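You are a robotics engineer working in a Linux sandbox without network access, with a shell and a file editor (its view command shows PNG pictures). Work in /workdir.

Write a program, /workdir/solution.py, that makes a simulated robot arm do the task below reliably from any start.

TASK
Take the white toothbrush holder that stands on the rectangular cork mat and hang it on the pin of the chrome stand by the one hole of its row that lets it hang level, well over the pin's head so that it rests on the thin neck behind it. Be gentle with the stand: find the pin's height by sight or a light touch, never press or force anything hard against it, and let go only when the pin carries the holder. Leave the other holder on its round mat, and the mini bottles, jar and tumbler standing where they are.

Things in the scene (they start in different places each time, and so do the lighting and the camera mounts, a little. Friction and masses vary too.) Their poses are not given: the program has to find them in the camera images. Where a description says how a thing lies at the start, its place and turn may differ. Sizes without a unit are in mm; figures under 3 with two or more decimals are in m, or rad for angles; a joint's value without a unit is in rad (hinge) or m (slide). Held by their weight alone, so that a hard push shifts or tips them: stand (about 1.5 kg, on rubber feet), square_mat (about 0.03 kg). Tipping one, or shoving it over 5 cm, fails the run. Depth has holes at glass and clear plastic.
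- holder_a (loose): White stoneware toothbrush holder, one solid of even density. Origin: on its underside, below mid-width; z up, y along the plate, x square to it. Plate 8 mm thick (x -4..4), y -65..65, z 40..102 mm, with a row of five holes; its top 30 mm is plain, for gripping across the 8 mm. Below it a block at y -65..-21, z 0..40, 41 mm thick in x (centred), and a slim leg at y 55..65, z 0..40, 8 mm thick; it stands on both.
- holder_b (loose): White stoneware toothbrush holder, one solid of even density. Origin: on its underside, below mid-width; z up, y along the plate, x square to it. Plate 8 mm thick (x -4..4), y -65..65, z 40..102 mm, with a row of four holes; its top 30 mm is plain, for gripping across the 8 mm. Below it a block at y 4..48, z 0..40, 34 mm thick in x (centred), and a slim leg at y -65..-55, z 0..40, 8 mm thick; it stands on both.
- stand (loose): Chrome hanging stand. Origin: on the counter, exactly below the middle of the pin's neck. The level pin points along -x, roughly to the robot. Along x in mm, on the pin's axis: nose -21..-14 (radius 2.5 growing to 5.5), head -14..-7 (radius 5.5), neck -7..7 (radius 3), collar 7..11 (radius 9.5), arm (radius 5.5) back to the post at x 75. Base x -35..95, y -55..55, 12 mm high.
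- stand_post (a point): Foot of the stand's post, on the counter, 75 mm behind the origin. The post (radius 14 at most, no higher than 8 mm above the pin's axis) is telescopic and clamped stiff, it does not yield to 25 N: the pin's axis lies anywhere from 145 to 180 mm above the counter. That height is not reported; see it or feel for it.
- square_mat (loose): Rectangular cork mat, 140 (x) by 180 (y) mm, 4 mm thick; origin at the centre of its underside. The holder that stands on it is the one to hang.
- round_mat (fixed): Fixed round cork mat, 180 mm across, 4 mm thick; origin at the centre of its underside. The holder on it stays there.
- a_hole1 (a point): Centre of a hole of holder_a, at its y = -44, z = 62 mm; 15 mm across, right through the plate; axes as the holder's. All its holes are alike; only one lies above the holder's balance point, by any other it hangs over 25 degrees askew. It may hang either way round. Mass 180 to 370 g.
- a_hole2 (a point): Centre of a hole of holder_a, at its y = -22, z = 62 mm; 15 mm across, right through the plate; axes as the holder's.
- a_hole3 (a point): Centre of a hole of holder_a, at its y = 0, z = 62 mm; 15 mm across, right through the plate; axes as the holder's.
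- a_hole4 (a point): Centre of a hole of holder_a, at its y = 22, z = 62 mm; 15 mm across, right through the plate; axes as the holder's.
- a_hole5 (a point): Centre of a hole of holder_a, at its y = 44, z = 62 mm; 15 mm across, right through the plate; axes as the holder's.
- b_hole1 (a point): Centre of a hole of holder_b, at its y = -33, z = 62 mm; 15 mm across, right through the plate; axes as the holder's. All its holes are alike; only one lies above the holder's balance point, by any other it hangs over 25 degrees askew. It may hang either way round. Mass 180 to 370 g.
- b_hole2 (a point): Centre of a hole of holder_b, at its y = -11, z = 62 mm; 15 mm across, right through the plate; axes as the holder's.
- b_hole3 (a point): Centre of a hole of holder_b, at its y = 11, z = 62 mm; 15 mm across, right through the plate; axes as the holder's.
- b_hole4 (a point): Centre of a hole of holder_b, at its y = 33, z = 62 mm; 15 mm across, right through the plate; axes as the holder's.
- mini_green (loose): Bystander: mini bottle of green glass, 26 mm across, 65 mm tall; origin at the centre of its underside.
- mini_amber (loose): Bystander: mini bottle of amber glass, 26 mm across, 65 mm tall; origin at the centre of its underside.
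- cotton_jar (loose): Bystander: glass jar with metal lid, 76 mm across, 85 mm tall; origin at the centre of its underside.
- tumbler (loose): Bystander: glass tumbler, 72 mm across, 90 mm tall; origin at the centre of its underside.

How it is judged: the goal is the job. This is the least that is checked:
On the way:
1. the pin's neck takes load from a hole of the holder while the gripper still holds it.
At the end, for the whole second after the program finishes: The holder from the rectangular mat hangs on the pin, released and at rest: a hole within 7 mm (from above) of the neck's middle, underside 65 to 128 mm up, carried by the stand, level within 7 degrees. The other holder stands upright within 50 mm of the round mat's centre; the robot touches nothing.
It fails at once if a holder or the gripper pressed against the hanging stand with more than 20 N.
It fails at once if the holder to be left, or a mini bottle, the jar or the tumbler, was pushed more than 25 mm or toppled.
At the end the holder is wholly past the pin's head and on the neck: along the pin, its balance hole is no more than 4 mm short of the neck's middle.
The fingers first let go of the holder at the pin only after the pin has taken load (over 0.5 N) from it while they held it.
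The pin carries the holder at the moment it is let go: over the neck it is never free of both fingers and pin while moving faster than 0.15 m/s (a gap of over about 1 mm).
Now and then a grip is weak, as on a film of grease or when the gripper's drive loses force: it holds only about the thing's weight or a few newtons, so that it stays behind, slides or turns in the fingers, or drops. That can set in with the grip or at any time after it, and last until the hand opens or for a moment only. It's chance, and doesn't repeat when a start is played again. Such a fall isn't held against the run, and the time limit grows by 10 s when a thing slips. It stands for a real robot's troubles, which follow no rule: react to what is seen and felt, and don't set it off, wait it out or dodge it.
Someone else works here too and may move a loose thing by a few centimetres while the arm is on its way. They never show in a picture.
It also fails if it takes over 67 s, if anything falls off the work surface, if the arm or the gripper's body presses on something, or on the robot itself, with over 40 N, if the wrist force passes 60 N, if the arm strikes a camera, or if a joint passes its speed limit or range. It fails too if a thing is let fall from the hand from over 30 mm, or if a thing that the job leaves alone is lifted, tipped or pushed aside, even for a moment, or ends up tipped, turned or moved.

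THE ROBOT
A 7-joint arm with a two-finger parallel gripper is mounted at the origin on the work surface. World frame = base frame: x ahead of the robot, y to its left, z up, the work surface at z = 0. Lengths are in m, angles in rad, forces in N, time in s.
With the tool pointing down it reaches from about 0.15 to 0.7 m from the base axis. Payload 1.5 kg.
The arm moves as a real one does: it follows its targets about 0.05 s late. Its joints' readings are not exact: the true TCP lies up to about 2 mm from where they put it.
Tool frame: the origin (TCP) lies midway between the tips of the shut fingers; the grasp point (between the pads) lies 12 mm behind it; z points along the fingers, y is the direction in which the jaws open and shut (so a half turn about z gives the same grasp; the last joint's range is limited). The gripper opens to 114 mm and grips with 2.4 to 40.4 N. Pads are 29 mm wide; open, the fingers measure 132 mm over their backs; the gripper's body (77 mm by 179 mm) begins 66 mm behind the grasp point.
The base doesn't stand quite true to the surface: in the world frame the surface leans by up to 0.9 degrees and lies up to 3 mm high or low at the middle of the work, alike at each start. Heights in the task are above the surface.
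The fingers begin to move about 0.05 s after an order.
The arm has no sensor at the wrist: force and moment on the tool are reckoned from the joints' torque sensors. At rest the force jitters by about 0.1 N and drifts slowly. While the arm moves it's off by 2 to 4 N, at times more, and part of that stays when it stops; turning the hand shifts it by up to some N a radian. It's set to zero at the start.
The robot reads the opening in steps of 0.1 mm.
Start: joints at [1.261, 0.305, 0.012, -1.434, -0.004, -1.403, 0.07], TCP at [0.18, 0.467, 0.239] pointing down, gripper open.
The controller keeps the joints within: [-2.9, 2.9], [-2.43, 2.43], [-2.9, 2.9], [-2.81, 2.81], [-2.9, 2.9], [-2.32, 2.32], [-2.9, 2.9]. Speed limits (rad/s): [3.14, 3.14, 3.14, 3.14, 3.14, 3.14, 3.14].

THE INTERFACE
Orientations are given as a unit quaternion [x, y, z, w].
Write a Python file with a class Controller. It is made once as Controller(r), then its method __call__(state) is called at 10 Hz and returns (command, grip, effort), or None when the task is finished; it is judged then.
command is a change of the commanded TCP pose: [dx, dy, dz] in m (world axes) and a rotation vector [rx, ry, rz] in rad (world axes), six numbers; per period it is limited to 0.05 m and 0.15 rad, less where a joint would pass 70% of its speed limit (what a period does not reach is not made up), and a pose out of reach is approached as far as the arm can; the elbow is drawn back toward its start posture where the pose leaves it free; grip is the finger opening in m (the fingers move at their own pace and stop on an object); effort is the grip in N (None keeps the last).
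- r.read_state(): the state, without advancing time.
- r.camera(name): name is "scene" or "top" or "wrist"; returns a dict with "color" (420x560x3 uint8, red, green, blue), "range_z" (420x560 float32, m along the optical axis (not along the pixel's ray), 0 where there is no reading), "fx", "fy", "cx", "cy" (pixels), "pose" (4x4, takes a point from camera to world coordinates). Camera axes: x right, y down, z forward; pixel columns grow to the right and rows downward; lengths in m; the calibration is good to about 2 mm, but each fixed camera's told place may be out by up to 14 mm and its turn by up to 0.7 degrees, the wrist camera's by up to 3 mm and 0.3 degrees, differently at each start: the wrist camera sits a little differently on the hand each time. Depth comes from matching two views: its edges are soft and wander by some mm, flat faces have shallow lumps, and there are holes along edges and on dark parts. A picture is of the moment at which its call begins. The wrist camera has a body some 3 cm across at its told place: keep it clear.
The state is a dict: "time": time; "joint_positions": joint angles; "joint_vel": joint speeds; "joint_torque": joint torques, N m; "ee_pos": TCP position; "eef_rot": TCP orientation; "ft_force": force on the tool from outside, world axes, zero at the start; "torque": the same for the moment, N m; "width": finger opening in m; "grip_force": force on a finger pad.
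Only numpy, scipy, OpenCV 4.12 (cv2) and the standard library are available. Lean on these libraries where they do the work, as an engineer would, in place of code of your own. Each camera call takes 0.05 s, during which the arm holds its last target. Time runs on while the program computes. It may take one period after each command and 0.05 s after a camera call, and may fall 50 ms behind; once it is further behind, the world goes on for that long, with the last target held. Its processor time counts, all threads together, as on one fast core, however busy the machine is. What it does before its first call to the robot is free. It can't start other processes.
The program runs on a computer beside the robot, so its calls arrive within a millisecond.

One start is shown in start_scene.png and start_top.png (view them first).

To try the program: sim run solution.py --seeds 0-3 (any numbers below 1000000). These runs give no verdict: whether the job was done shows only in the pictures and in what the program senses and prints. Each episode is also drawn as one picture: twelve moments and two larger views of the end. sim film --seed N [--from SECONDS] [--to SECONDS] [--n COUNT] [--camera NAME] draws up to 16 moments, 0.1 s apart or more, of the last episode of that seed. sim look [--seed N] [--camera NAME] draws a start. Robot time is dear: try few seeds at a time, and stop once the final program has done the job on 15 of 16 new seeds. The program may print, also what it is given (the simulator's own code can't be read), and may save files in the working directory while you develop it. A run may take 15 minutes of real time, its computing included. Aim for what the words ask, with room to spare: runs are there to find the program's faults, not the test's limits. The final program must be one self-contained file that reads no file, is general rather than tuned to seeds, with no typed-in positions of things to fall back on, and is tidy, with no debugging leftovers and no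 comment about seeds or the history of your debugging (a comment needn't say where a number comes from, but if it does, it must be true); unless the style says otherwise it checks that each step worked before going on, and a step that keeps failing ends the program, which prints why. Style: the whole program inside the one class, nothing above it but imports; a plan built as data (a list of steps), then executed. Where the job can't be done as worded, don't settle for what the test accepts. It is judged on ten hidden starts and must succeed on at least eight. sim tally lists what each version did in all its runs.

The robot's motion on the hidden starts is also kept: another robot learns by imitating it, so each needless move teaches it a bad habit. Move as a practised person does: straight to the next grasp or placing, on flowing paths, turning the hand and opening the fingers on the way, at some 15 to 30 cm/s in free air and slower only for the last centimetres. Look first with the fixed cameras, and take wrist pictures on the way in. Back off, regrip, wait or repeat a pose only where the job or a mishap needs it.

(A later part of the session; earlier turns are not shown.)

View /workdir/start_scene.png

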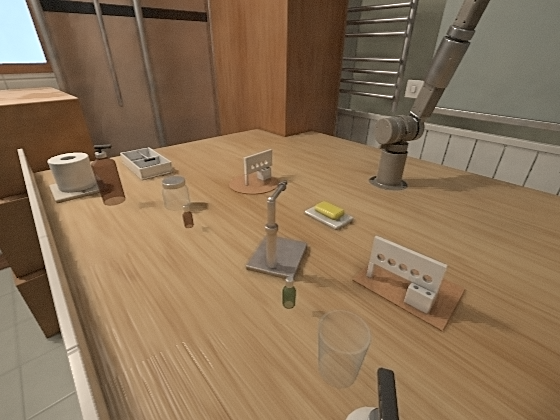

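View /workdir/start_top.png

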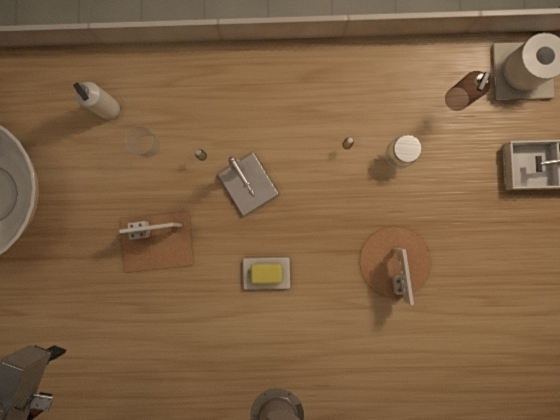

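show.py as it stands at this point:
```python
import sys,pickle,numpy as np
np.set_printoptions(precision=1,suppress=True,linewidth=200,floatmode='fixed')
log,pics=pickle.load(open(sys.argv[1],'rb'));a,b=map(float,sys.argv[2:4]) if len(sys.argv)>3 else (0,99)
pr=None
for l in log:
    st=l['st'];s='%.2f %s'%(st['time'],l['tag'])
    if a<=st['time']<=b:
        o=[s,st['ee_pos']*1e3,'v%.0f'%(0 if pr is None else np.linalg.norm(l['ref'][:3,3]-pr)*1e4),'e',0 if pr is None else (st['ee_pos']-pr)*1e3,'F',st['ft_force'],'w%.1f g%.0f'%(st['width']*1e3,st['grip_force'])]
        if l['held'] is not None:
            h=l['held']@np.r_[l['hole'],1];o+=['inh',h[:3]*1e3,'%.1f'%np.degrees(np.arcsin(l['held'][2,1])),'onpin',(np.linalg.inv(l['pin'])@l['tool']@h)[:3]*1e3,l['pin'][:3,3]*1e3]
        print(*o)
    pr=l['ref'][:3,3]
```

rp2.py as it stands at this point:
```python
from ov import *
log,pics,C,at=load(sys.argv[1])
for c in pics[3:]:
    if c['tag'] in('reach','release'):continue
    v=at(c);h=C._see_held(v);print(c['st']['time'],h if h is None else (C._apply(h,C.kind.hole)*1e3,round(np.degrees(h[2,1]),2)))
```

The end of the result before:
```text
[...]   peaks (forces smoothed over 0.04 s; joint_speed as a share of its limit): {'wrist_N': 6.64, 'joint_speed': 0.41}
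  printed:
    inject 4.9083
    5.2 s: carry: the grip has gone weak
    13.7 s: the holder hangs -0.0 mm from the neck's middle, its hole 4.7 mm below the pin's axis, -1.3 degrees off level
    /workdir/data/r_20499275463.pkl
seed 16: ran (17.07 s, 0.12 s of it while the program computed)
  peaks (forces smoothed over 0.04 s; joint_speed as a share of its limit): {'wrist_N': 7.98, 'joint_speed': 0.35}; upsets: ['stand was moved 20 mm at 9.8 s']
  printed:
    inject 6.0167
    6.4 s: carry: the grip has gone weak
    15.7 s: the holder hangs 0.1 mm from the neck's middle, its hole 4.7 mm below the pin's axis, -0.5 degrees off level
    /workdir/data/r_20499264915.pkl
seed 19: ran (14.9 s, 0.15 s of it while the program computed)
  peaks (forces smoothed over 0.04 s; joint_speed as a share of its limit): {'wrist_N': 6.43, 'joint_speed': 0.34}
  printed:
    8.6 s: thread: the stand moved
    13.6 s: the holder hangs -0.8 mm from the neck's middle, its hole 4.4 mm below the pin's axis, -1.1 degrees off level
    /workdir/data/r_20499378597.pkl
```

```bash
cd /workdir; python3 show.py data/r_20499275463.pkl 4.5 9.5| cut -c1-150;python3 show.py data/r_20499378597.pkl 7.3 12.5| cut -c1-175; python3 show.py data/r_20499392472.pkl 4.9 6.5| cut -c1-150; cp $(ls -t pics/film*_18.png | head -1) pics/a.png;cp $(ls -t pics/film*_17.png | head -1) pics/b.png
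```

View /workdir/pics/a.png

View /workdir/pics/b.png

```text
4.51 carry [520.0 337.6 131.2] v249 e [ 1.4  8.4 -8.8] F [ 1.8  4.3 -4.4] w7.9 g40 inh [-1.0  0.0 19.9] 0.1 onpin [-219.7  222.4  -37.9] [593.4  33.0 
4.61 carry [518.2 320.6 149.1] v259 e [-0.2 11.8 -5.2] F [ 0.2  0.1 -1.5] w7.9 g40 inh [-1.0  0.0 19.9] 0.1 onpin [-212.5  206.9  -19.8] [593.4  33.0 
4.71 carry [521.6 299.4 163.0] v260 e [ 3.4 14.8 -0.7] F [ 1.2  1.2 -1.4] w7.9 g40 inh [-1.0  0.0 19.9] 0.1 onpin [-198.5  190.8   -5.9] [593.4  33.0 
4.81 carry [521.0 273.2 170.7] v260 e [ 3.0 14.0  1.4] F [ 0.6  0.9 -1.5] w7.9 g40 inh [-1.0  0.0 19.9] 0.1 onpin [-185.5  168.0    2.0] [593.4  33.0 
4.91 carry [519.1 245.9 174.5] v260 e [ 1.3 12.5  2.3] F [-0.2  0.6 -2.6] w7.9 g40 inh [-1.0  0.0 19.9] 0.1 onpin [-173.2  143.6    6.0] [593.4  33.0 
5.01 carry [519.3 220.2 176.4] v260 e [ 1.8 12.7  2.9] F [-0.1  1.8 -1.3] w8.0 g2 inh [-1.0 -0.1 19.9] 0.1 onpin [-159.8  121.7    8.0] [593.4  33.0 1
5.16 set_down [522.5 192.2 176.4] v47 e [ 4.9 10.8  2.2] F [ 2.4  2.9 -3.6] w9.3 g2 inh [-0.9 -0.1 23.2] 0.6 onpin [-142.5   99.7    4.8] [593.4  33.0
5.41 set_down [520.0 182.1 174.8] v99 e [ 1.5 -1.9  4.4] F [ 2.5 -0.4 -3.1] w8.6 g2 inh [-4.2 -0.4 26.1] 5.6 onpin [-139.9   86.3    0.4] [593.4  33.0
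5.56 set_down [519.7 187.0 168.6] v149 e [0.3 0.9 7.9] F [ 1.0 -0.8 -1.3] w8.5 g2 inh [-1.6 -0.3 26.5] 1.4 onpin [-142.5   93.2   -6.2] [593.4  33.0 1
5.71 set_down [520.9 188.6 155.7] v198 e [1.0 1.4 9.8] F [0.4 1.0 0.1] w8.1 g2 inh [-1.4 -0.3 27.2] 1.1 onpin [-142.3   95.5  -19.9] [593.4  33.0 147.
5.86 set_down [520.5 188.7 137.6] v143 e [ 0.3  0.9 11.5] F [1.9 1.1 0.2] w8.2 g2 inh [-0.2 -0.2 29.0] -0.8 onpin [-142.7   96.4  -39.7] [593.4  33.0 
6.01 set_down [520.3 188.0 119.7] v89 e [0.2 0.0 8.0] F [1.7 0.5 0.2] w8.0 g2 inh [ 0.5 -0.2 30.8] -1.6 onpin [-142.6   96.0  -59.4] [593.4  33.0 147.
6.16 set_down [520.1 185.6 107.0] v8 e [ 0.2 -2.3  4.1] F [ 0.6  0.5 -1.5] w8.1 g2 inh [ 1.5 -0.2 32.1] -3.0 onpin [-141.6   94.2  -73.4] [593.4  33.0
6.31 set_down [519.9 186.2 101.0] v6 e [ 0.1 -1.4 -1.1] F [0.3 1.6 1.4] w8.0 g2 inh [ 1.3 -0.2 32.0] -2.7 onpin [-142.0   93.9  -79.3] [593.4  33.0 14
6.46 set_down [518.0 188.3 101.2] v0 e [-1.7  0.7 -1.5] F [ 2.1 -1.1 -2.1] w8.0 g2 inh [ 1.3 -0.2 32.0] -2.7 onpin [-144.8   94.1  -79.1] [593.4  33.0
6.56 set_down [520.7 189.1 102.1] v0 e [ 0.9  1.5 -0.6] F [ 1.7  1.3 -0.1] w10.4 g0 inh [ 1.3 -0.2 32.0] -2.7 onpin [-142.7   96.2  -78.3] [593.4  33.
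6.66 set_down [520.7 188.2 102.5] v0 e [ 1.0  0.6 -0.2] F [ 0.8  0.4 -0.1] w20.2 g0 inh [ 1.3 -0.2 32.0] -2.7 onpin [-142.3   95.4  -77.9] [593.4  33.
6.76 set_down [520.5 188.4 102.4] v0 e [ 0.7  0.8 -0.3] F [0.0 0.6 0.4] w31.3 g0 inh [ 1.3 -0.2 32.0] -2.7 onpin [-142.6   95.5  -78.0] [593.4  33.0 1
6.86 reach [520.3 188.9 102.3] v49 e [ 0.5  1.3 -0.4] F [0.4 0.3 0.5] w42.6 g0 inh [ 1.3 -0.2 32.0] -2.7 onpin [-143.1   95.8  -78.0] [593.4  33.0 147
7.01 reach [522.2 189.7  99.4] v35 e [2.6 1.3 1.6] F [1.4 0.4 0.0] w49.7 g0 inh [ 1.3 -0.2 32.0] -2.7 onpin [-141.8   97.9  -81.0] [593.4  33.0 147.8]
7.11 reach [520.1 188.4  94.1] v28 e [ 0.6 -0.5 -0.3] F [1.0 0.5 2.6] w50.0 g0 inh [ 1.3 -0.2 32.0] -2.7 onpin [-143.1   96.0  -86.3] [593.4  33.0 147
7.21 reach [519.6 187.1  91.2] v8 e [ 0.2 -2.1 -0.4] F [-0.4  0.1  0.7] w50.0 g0 inh [ 1.3 -0.2 32.0] -2.7 onpin [-142.9   94.8  -89.1] [593.4  33.0 1
7.31 grip [520.9 187.0  90.1] v0 e [ 1.6 -2.4 -0.7] F [1.8 1.0 1.4] w50.0 g0 inh [ 1.3 -0.2 32.0] -2.7 onpin [-141.6   95.5  -90.2] [593.4  33.0 147.8
7.41 grip [520.4 188.8  90.1] v0 e [ 1.1 -0.6 -0.7] F [1.4 0.2 0.3] w47.5 g0 inh [ 1.3 -0.2 32.0] -2.7 onpin [-143.0   96.9  -90.2] [593.4  33.0 147.8
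7.51 grip [519.6 190.7  90.6] v0 e [ 0.3  1.3 -0.2] F [1.6 0.8 0.9] w37.7 g0 inh [ 1.3 -0.2 32.0] -2.7 onpin [-144.6   98.1  -89.7] [593.4  33.0 147.8
7.61 grip [519.0 191.2  90.9] v0 e [-0.3  1.8  0.1] F [ 0.6 -0.2  1.5] w26.6 g0 inh [ 1.3 -0.2 32.0] -2.7 onpin [-145.4   98.2  -89.5] [593.4  33.0 14
7.71 grip [518.8 190.7  91.0] v0 e [-0.5  1.3  0.2] F [ 0.8 -0.8  1.9] w15.4 g0 inh [ 1.3 -0.2 32.0] -2.7 onpin [-145.3   97.7  -89.3] [593.4  33.0 14
7.81 carry [519.2 190.5  91.0] v50 e [-0.2  1.1  0.2] F [-0.0  1.0  1.5] w7.9 g40 inh [-0.0 -0.1 22.1] -1.7 onpin [-144.9   96.4  -79.5] [593.4  33.0 
8.01 carry [516.9 189.5  91.6] v100 e [-2.4  0.2 -4.2] F [ 0.6 -0.1 -2.5] w7.9 g40 inh [-0.0 -0.1 22.2] -1.7 onpin [-146.4   94.2  -78.8] [593.4  33.0
8.16 carry [514.1 187.3  97.2] v150 e [-5.2 -1.4 -8.5] F [ 2.0  1.0 -3.0] w7.9 g40 inh [-0.0 -0.1 22.2] -1.7 onpin [-147.8   90.8  -73.2] [593.4  33.0
8.31 carry [518.3 188.2 111.7] v199 e [-0.8  1.3 -8.9] F [ 1.0  1.3 -3.9] w7.9 g40 inh [-0.1 -0.1 22.1] -1.6 onpin [-144.4   94.1  -58.7] [593.4  33.0
8.46 carry [518.4 185.2 128.9] v248 e [ -0.5   3.7 -10.9] F [ 1.2  3.4 -3.9] w7.9 g40 inh [-0.1 -0.1 22.1] -1.6 onpin [-142.8   91.7  -41.5] [593.4  3
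8.56 carry [517.5 176.7 149.8] v249 e [ -1.0   8.6 -10.8] F [ 1.4 -0.2 -2.5] w7.9 g40 inh [-0.1 -0.1 22.1] -1.6 onpin [-139.1   84.0  -20.5] [593.4  3
8.66 carry [518.7 161.0 167.9] v259 e [ 0.8 14.6 -5.1] F [ 0.7  3.1 -2.3] w7.9 g40 inh [-0.1 -0.2 22.1] -1.6 onpin [-130.0   71.4   -2.4] [593.4  33.0
8.81 carry [519.3 132.3 176.2] v225 e [ 1.6 11.6  0.0] F [-0.2  2.0 -1.3] w7.9 g40 inh [-0.1 -0.2 22.1] -1.6 onpin [-114.7   46.8    6.1] [593.4  33.0
8.96 carry [520.2 111.0 178.3] v317 e [ 0.7 12.7  1.0] F [ 1.1  0.2 -4.3] w7.9 g40 inh [-0.1 -0.2 22.2] -1.6 onpin [-120.6   31.0    0.7] [607.5  22.2
9.11 carry [522.7  86.3 180.4] v188 e [-11.5  15.9   0.5] F [-3.9  3.4 -2.0] w7.9 g40 inh [-0.1 -0.3 22.1] -1.6 onpin [-106.0   10.6    3.0] [607.5  2
9.26 carry [538.1  54.6 183.5] v123 e [-10.7  -4.0   4.9] F [-3.1 -2.9 -0.3] w7.9 g40 inh [-0.9 -0.1 22.4] -0.7 onpin [-76.2 -10.0   6.0] [607.7  22.5
9.41 carry [550.2  55.4 180.9] v80 e [-9.3  2.9  2.9] F [-2.6 -0.7 -1.3] w7.9 g40 inh [-1.2 -0.1 22.4] -0.4 onpin [-66.4  -3.3   3.1] [607.7  22.6 155
7.40 thread [555.7 -56.5 165.5] v2 e [-1.3  0.2 -2.9] F [-1.0  0.4 -4.3] w7.9 g40 inh [-0.9 -1.0 19.9] 0.2 onpin [-33.5  -0.1  -2.8] [586.7 -66.1 148.5]
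7.55 thread [558.2 -56.9 165.6] v0 e [ 1.2 -0.0 -2.7] F [ 1.1  0.3 -4.0] w7.9 g40 inh [-0.9 -0.9 19.9] 0.1 onpin [-30.8   0.3  -2.8] [586.8 -66.1 148.5]
7.70 thread [556.9 -57.1 166.1] v1 e [-0.2 -0.2 -2.3] F [ 0.6  0.6 -3.9] w7.9 g40 inh [-0.9 -0.9 19.9] 0.1 onpin [-32.2  -0.2  -2.3] [586.8 -66.2 148.5]
7.85 thread [558.8 -57.1 167.5] v40 e [ 1.8 -0.1 -0.8] F [ 1.3 -0.1 -4.4] w7.9 g40 inh [-0.9 -0.9 19.9] 0.1 onpin [-30.1   0.4  -0.8] [586.8 -66.2 148.5]
8.00 thread [556.9 -57.2 168.1] v40 e [-3.9  0.9 -0.3] F [-0.3  1.2 -5.6] w7.9 g40 inh [-0.9 -0.9 19.9] 0.1 onpin [-32.1  -0.2  -0.2] [586.8 -66.2 148.5]
8.15 thread [560.9 -58.8 170.0] v40 e [-3.8  0.5  1.7] F [ 0.2  2.7 -4.8] w7.9 g40 inh [-0.8 -0.9 20.0] -0.0 onpin [-27.7  -0.3   1.7] [586.8 -66.2 148.5]
8.30 thread [564.3 -59.7 169.0] v40 e [-4.2  0.7  0.6] F [-1.6  1.9 -2.3] w7.9 g40 inh [-0.9 -0.9 19.9] 0.1 onpin [-24.3  -0.5   0.7] [586.8 -66.2 148.5]
8.45 thread [565.4 -59.7 166.9] v42 e [-6.9  1.8 -1.4] F [-6.3  2.5 -3.5] w7.9 g40 inh [-1.0 -0.8 19.8] 0.3 onpin [-23.6  -0.1  -1.4] [587.0 -66.3 148.5]
8.60 withdraw [570.7 -61.0 167.0] v39 e [-5.7  1.7 -1.4] F [-6.8  3.8 -2.5] w7.9 g40 inh [-0.9 -0.8 19.9] 0.1 onpin [-24.5   0.4  -3.7] [593.1 -68.2 150.8]
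8.75 withdraw [574.0 -62.1 166.6] v39 e [ 1.5 -0.4 -1.7] F [-3.3  1.7 -4.5] w7.9 g40 inh [-0.9 -0.8 19.9] 0.1 onpin [-20.9   0.3  -4.0] [593.1 -68.2 150.8]
8.85 withdraw [571.3 -61.4 165.4] v30 e [ 2.5 -0.8 -3.0] F [-3.8  3.8 -5.4] w7.9 g40 inh [-0.9 -0.8 19.9] 0.1 onpin [-23.6   0.2  -5.3] [593.1 -68.2 150.8]
8.95 withdraw [567.2 -60.9 165.9] v17 e [ 1.3 -1.1 -2.4] F [-3.0  3.1 -5.8] w7.9 g40 inh [-0.9 -0.8 19.9] 0.1 onpin [-27.7  -0.4  -4.7] [593.1 -68.2 150.8]
9.05 thread [565.1 -60.5 166.9] v60 e [ 0.8 -1.1 -1.4] F [-3.0  2.0 -5.0] w7.9 g40 inh [-0.9 -0.8 19.9] 0.2 onpin [-24.2   5.8  -1.9] [585.8 -72.9 148.9]
9.20 thread [563.9 -60.3 168.3] v41 e [ 4.9  1.9 -0.3] F [-0.0  1.6 -5.4] w7.9 g40 inh [-0.7 -0.8 20.0] -0.1 onpin [-24.5   6.0  -0.4] [585.3 -72.9 148.7]
9.35 thread [562.0 -62.5 169.7] v3 e [6.7 1.6 1.2] F [ 0.3  1.5 -4.4] w7.9 g40 inh [-0.8 -0.8 19.9] 0.1 onpin [-25.4   3.4   1.2] [585.0 -72.8 148.6]
9.50 thread [556.2 -63.2 169.1] v40 e [1.2 0.8 0.7] F [ 0.4  1.8 -4.5] w7.9 g40 inh [-0.8 -0.9 19.9] 0.0 onpin [-31.0   0.8   0.7] [585.0 -72.7 148.5]
9.65 thread [556.2 -65.3 169.4] v3 e [-2.8 -0.5  1.0] F [ 1.0  2.2 -4.3] w7.9 g40 inh [-0.8 -0.8 19.9] -0.0 onpin [-30.2  -1.2   1.0] [584.7 -72.7 148.5]
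9.80 thread [559.0 -65.2 170.1] v2 e [ 0.4 -0.4  1.7] F [ 3.0  0.4 -4.0] w7.9 g40 inh [-0.8 -0.9 19.9] -0.0 onpin [-27.4  -0.4   1.7] [584.8 -72.5 148.5]
9.95 thread [556.6 -64.6 169.3] v40 e [-2.1  0.0  1.0] F [ 0.9 -0.6 -3.7] w7.9 g40 inh [-0.8 -0.8 19.9] 0.1 onpin [-30.1  -0.7   1.0] [584.8 -72.5 148.5]
10.10 thread [559.5 -64.6 168.6] v40 e [-3.1  1.0  0.2] F [-0.2  1.7 -3.6] w7.9 g40 inh [-0.9 -0.8 19.9] 0.1 onpin [-27.3   0.0   0.2] [584.8 -72.5 148.5]
10.25 thread [564.6 -66.0 168.4] v41 e [-1.8  0.6  0.0] F [-1.1 -0.4 -4.3] w7.9 g40 inh [-0.9 -0.9 19.9] 0.1 onpin [-22.0   0.1   0.1] [584.9 -72.5 148.5]
10.40 thread [568.5 -67.1 168.1] v42 e [-1.9  0.7 -0.3] F [ 0.7  1.4 -3.6] w7.9 g40 inh [-0.9 -0.8 19.9] 0.2 onpin [-18.2   0.0  -0.3] [585.1 -72.5 148.5]
10.55 thread [573.1 -68.2 168.1] v41 e [-1.4  0.6 -0.2] F [ 0.1  1.6 -4.3] w7.9 g40 inh [-0.9 -0.8 19.9] 0.2 onpin [-13.5  -0.0  -0.2] [585.3 -72.3 148.5]
10.70 thread [576.7 -69.2 168.1] v39 e [-1.8  0.5 -0.2] F [ 0.7  2.4 -4.7] w7.9 g40 inh [-0.8 -0.8 19.9] 0.1 onpin [-9.8  0.1 -0.3] [585.3 -72.3 148.5]
10.85 thread [579.7 -70.2 168.2] v19 e [-2.6  0.7 -0.2] F [ 0.5  2.7 -5.3] w7.9 g40 inh [-0.9 -0.7 19.9] 0.1 onpin [-6.6 -0.1 -0.2] [585.3 -72.3 148.5]
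11.00 thread [584.6 -70.9 168.2] v20 e [ 0.5  0.4 -0.2] F [ 0.3  0.3 -4.2] w7.9 g40 inh [-0.8 -0.7 19.9] 0.1 onpin [-1.6  0.6 -0.2] [585.3 -72.3 148.5]
11.15 seat [584.1 -71.4 168.1] v16 e [-2.0  0.5 -0.3] F [ 0.9  1.1 -4.0] w7.9 g40 inh [-1.0 -0.7 19.8] 0.3 onpin [-2.1 -0.2 -0.2] [585.3 -72.3 148.5]
11.30 seat [587.6 -72.0 167.8] v15 e [ 1.5 -0.2  1.0] F [ 1.6  1.8 -4.1] w7.9 g40 inh [-0.9 -0.7 19.9] 0.1 onpin [ 1.6  0.3 -0.7] [585.3 -72.3 148.5]
11.45 seat [587.0 -72.3 167.4] v5 e [ 0.9 -0.4  2.1] F [ 1.2  2.4 -3.2] w7.9 g40 inh [-0.9 -0.7 19.9] 0.1 onpin [ 1.1 -0.0 -1.0] [585.3 -72.3 148.5]
11.60 seat [586.8 -71.8 166.0] v5 e [0.7 0.0 1.2] F [ 0.2  1.3 -3.0] w7.9 g40 inh [-0.8 -0.7 19.9] 0.1 onpin [ 0.7  0.4 -2.5] [585.3 -72.3 148.5]
11.75 seat [586.3 -71.6 164.8] v5 e [0.2 0.3 0.5] F [ 1.4  1.1 -3.6] w7.9 g40 inh [-0.9 -0.7 19.9] 0.2 onpin [ 0.1  0.4 -3.6] [585.3 -72.3 148.5]
11.90 seat [586.3 -71.5 164.2] v5 e [0.1 0.4 0.4] F [ 1.7  1.0 -1.5] w7.9 g40 inh [-0.9 -0.7 19.9] 0.1 onpin [ 0.0  0.5 -4.2] [585.3 -72.3 148.5]
12.05 release [586.4 -71.6 164.1] v0 e [0.2 0.3 0.8] F [1.1 1.5 1.7] w7.9 g40 inh [-0.9 -0.8 19.9] 0.1 onpin [ 0.1  0.4 -4.3] [585.3 -72.3 148.5]
12.20 release [587.2 -71.9 163.6] v0 e [ 1.1 -0.1  0.2] F [ 1.9 -1.0 -0.8] w10.3 g0 inh [-0.9 -0.8 19.9] 0.1 onpin [ 1.1  0.4 -4.8] [585.3 -72.3 148.5]
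12.30 release [588.2 -72.1 163.3] v0 e [ 2.1 -0.3 -0.0] F [ 1.2  1.4 -0.5] w20.1 g0 inh [-0.9 -0.8 19.9] 0.1 onpin [ 2.2  0.4 -5.1] [585.3 -72.3 148.5]
12.40 release [587.1 -72.0 163.1] v50 e [ 1.0 -0.2 -0.2] F [ 1.4  2.2 -1.2] w31.2 g0 inh [-0.9 -0.8 19.9] 0.1 onpin [ 1.0  0.2 -5.3] [585.3 -72.3 148.5]
12.50 release [585.4 -71.8 163.1] v100 e [-0.7  0.1 -5.2] F [ 1.3  0.3 -3.3] w42.5 g0 inh [-0.9 -0.8 19.9] 0.1 onpin [-0.8 -0.1 -5.2] [585.3 -72.3 148.5]
4.97 carry [567.1 161.5 160.0] v260 e [ 2.8 11.8  1.7] F [ 0.6  0.1 -2.7] w7.9 g40 inh [-0.7  0.8 18.2] -0.1 onpin [-128.1  159.2    4.5] [643.4 -29.1
5.08 carry [566.0 135.4 162.4] v260 e [ 2.9 11.6  2.3] F [-0.2  0.3 -2.4] w7.9 g40 inh [-0.7  0.8 18.2] -0.1 onpin [-121.5  133.9    7.1] [643.4 -29.1
5.17 carry [565.3 109.3 163.9] v264 e [ 3.4 11.5  3.0] F [0.2 1.1 0.3] w10.3 g0 inh [-0.7  1.2 27.3] 0.2 onpin [-114.0  108.8   -0.2] [643.4 -29.1 136
5.33 set_down [566.4  81.6 167.0] v49 e [5.2 9.7 1.4] F [ 1.3  4.2 -0.8] w19.4 g0 inh [-0.7  1.2 27.3] 0.2 onpin [-104.5   82.9    3.0] [643.4 -29.1 1
5.58 set_down [564.1  74.1 168.8] v98 e [ 1.4 -2.4  4.1] F [0.0 0.0 0.5] w20.0 g0 inh [-0.7  1.2 27.3] 0.2 onpin [-104.6   75.0    4.9] [643.4 -29.1 1
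5.72 set_down [563.7  80.0 164.3] v149 e [-1.2 -3.3  6.2] F [-0.7 -1.0  0.9] w17.5 g0 inh [-0.7  1.2 27.3] 0.2 onpin [-106.9   80.5    0.3] [643.4 -29
5.88 look_for_holder [566.4  87.3 152.9] v50 e [-0.2 -1.2  8.8] F [-1.6 -1.0  1.7] w3.0 g0 inh [-0.7  1.2 27.3] 0.2 onpin [-106.5   88.1  -11.1] [643.
5.97 look_for_holder [566.0  93.0 144.9] v100 e [-0.5  4.5 -4.3] F [-1.2  0.8  0.1] w3.5 g0 inh [-0.7  1.2 27.3] 0.2 onpin [-108.7   93.3  -19.2] [643
6.08 look_for_holder [563.3  88.8 148.3] v150 e [ -3.3   0.4 -10.8] F [-0.0 -0.9 -1.0] w13.3 g0 inh [-0.7  1.2 27.3] 0.2 onpin [-110.4   88.3  -15.7] 
6.17 look_for_holder [565.2  86.8 161.2] v130 e [ -1.2  -1.5 -12.9] F [ 1.1  0.3 -1.7] w24.4 g0 inh [-0.7  1.2 27.3] 0.2 onpin [-107.7   87.0   -2.8] 
6.28 look_for_holder [567.2  88.0 176.4] v101 e [  0.8  -0.2 -10.8] F [ 0.2 -0.4  0.9] w35.7 g0 inh [-0.7  1.2 27.3] 0.2 onpin [-106.0   89.0   12.3] 
6.38 look_for_holder [566.7  89.4 188.4] v79 e [ 0.4  1.2 -8.9] F [-0.2 -1.6 -0.1] w46.5 g0 inh [-0.7  1.2 27.3] 0.2 onpin [-106.9   90.3   24.3] [643
6.47 look_for_holder [566.5  90.4 198.5] v62 e [ 0.2  2.3 -6.7] F [-0.2 -1.6 -0.3] w49.6 g0 inh [-0.7  1.2 27.3] 0.2 onpin [-107.3   91.3   34.4] [643
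```

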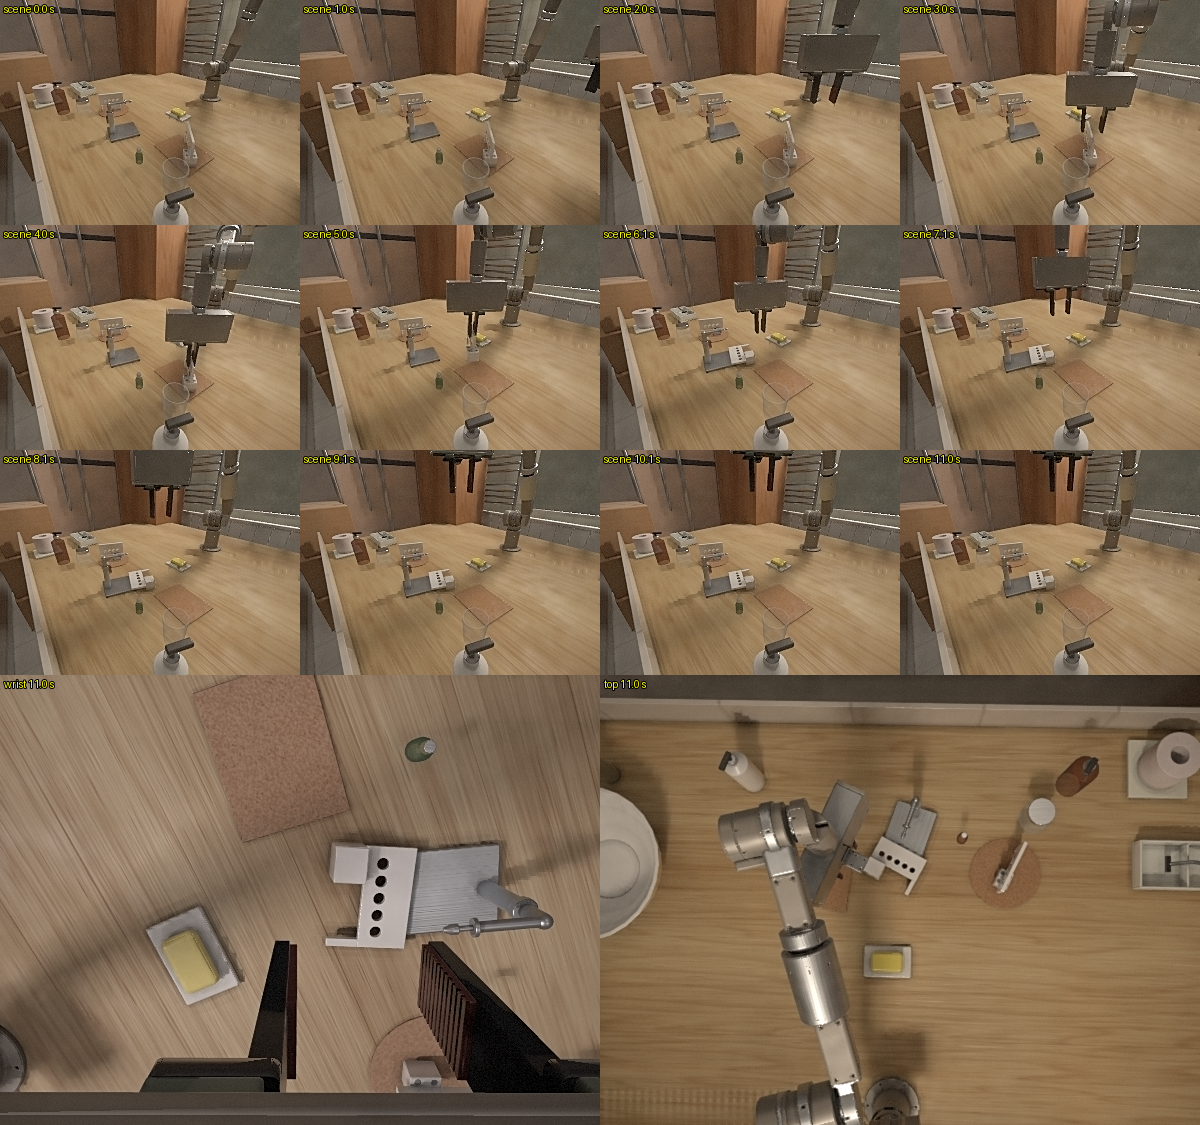

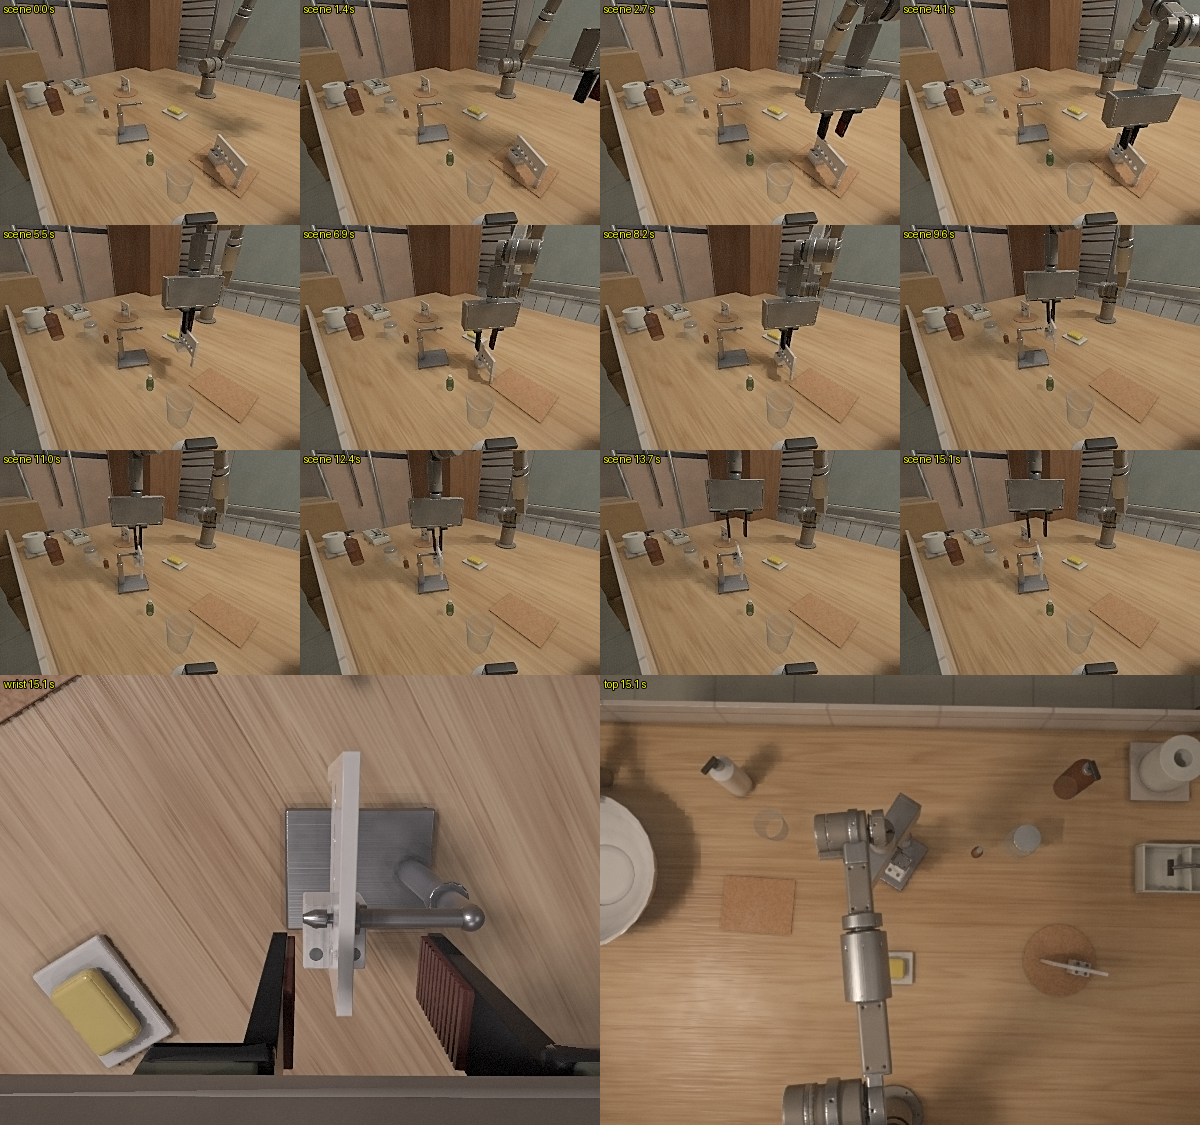

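```bash
cd /workdir; python3 rp2.py data/r_20499275463.pkl | awk '$1>7.7' | head -22; python3 ov.py data/r_20499275463.pkl 8.3 8.96 9.26 9.7
```

View /workdir/pics/a.png

```text
7.8083 (array([-0.07, -0.07, 22.1 ]), np.float64(-1.64))
7.8583 (array([ 0.01, -0.09, 22.18]), np.float64(-1.76))
8.0083 (array([-0.06, -0.05, 22.17]), np.float64(-1.67))
8.1583 (array([-0.03, -0.07, 22.22]), np.float64(-1.69))
8.3083 (array([-0.13, -0.17, 22.07]), np.float64(-1.5))
8.6583 (array([-0.06, -0.28, 22.14]), np.float64(-1.65))
8.8083 (array([-0.09, -0.25, 22.16]), np.float64(-1.59))
8.9583 (array([-0.04, -0.27, 22.23]), np.float64(-1.67))
9.1083 (array([-0.15, -0.33, 22.04]), np.float64(-1.5))
9.2583 (array([-0.89, -0.14, 22.37]), np.float64(-0.68))
9.4083 (array([-1.49, -0.15, 22.48]), np.float64(-0.12))
9.5583 (array([-1.62, -0.24, 22.41]), np.float64(0.08))
9.7083 (array([-1.66, -0.15, 22.39]), np.float64(0.15))
9.9583 (array([-1.49, -0.14, 22.6 ]), np.float64(-0.11))
10.1083 (array([-1.61, -0.14, 22.5 ]), np.float64(0.01))
10.2583 (array([-1.62, -0.16, 22.53]), np.float64(0.06))
10.4083 (array([-1.62, -0.14, 22.53]), np.float64(0.03))
10.5583 (array([-1.58, -0.15, 22.53]), np.float64(-0.03))
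10.7083 (array([-1.61, -0.12, 22.39]), np.float64(0.11))
10.8583 (array([-1.55, -0.06, 22.59]), np.float64(-0.05))
11.0083 (array([-1.48, -0.16, 22.58]), np.float64(-0.11))
11.1583 (array([-1.6 , -0.14, 22.55]), np.float64(0.02))
8.3083 [-0.13 -0.17 22.07]
8.9583 [-0.04 -0.27 22.23]
9.2583 [-0.89 -0.14 22.37]
9.7083 [-1.66 -0.15 22.39]
```

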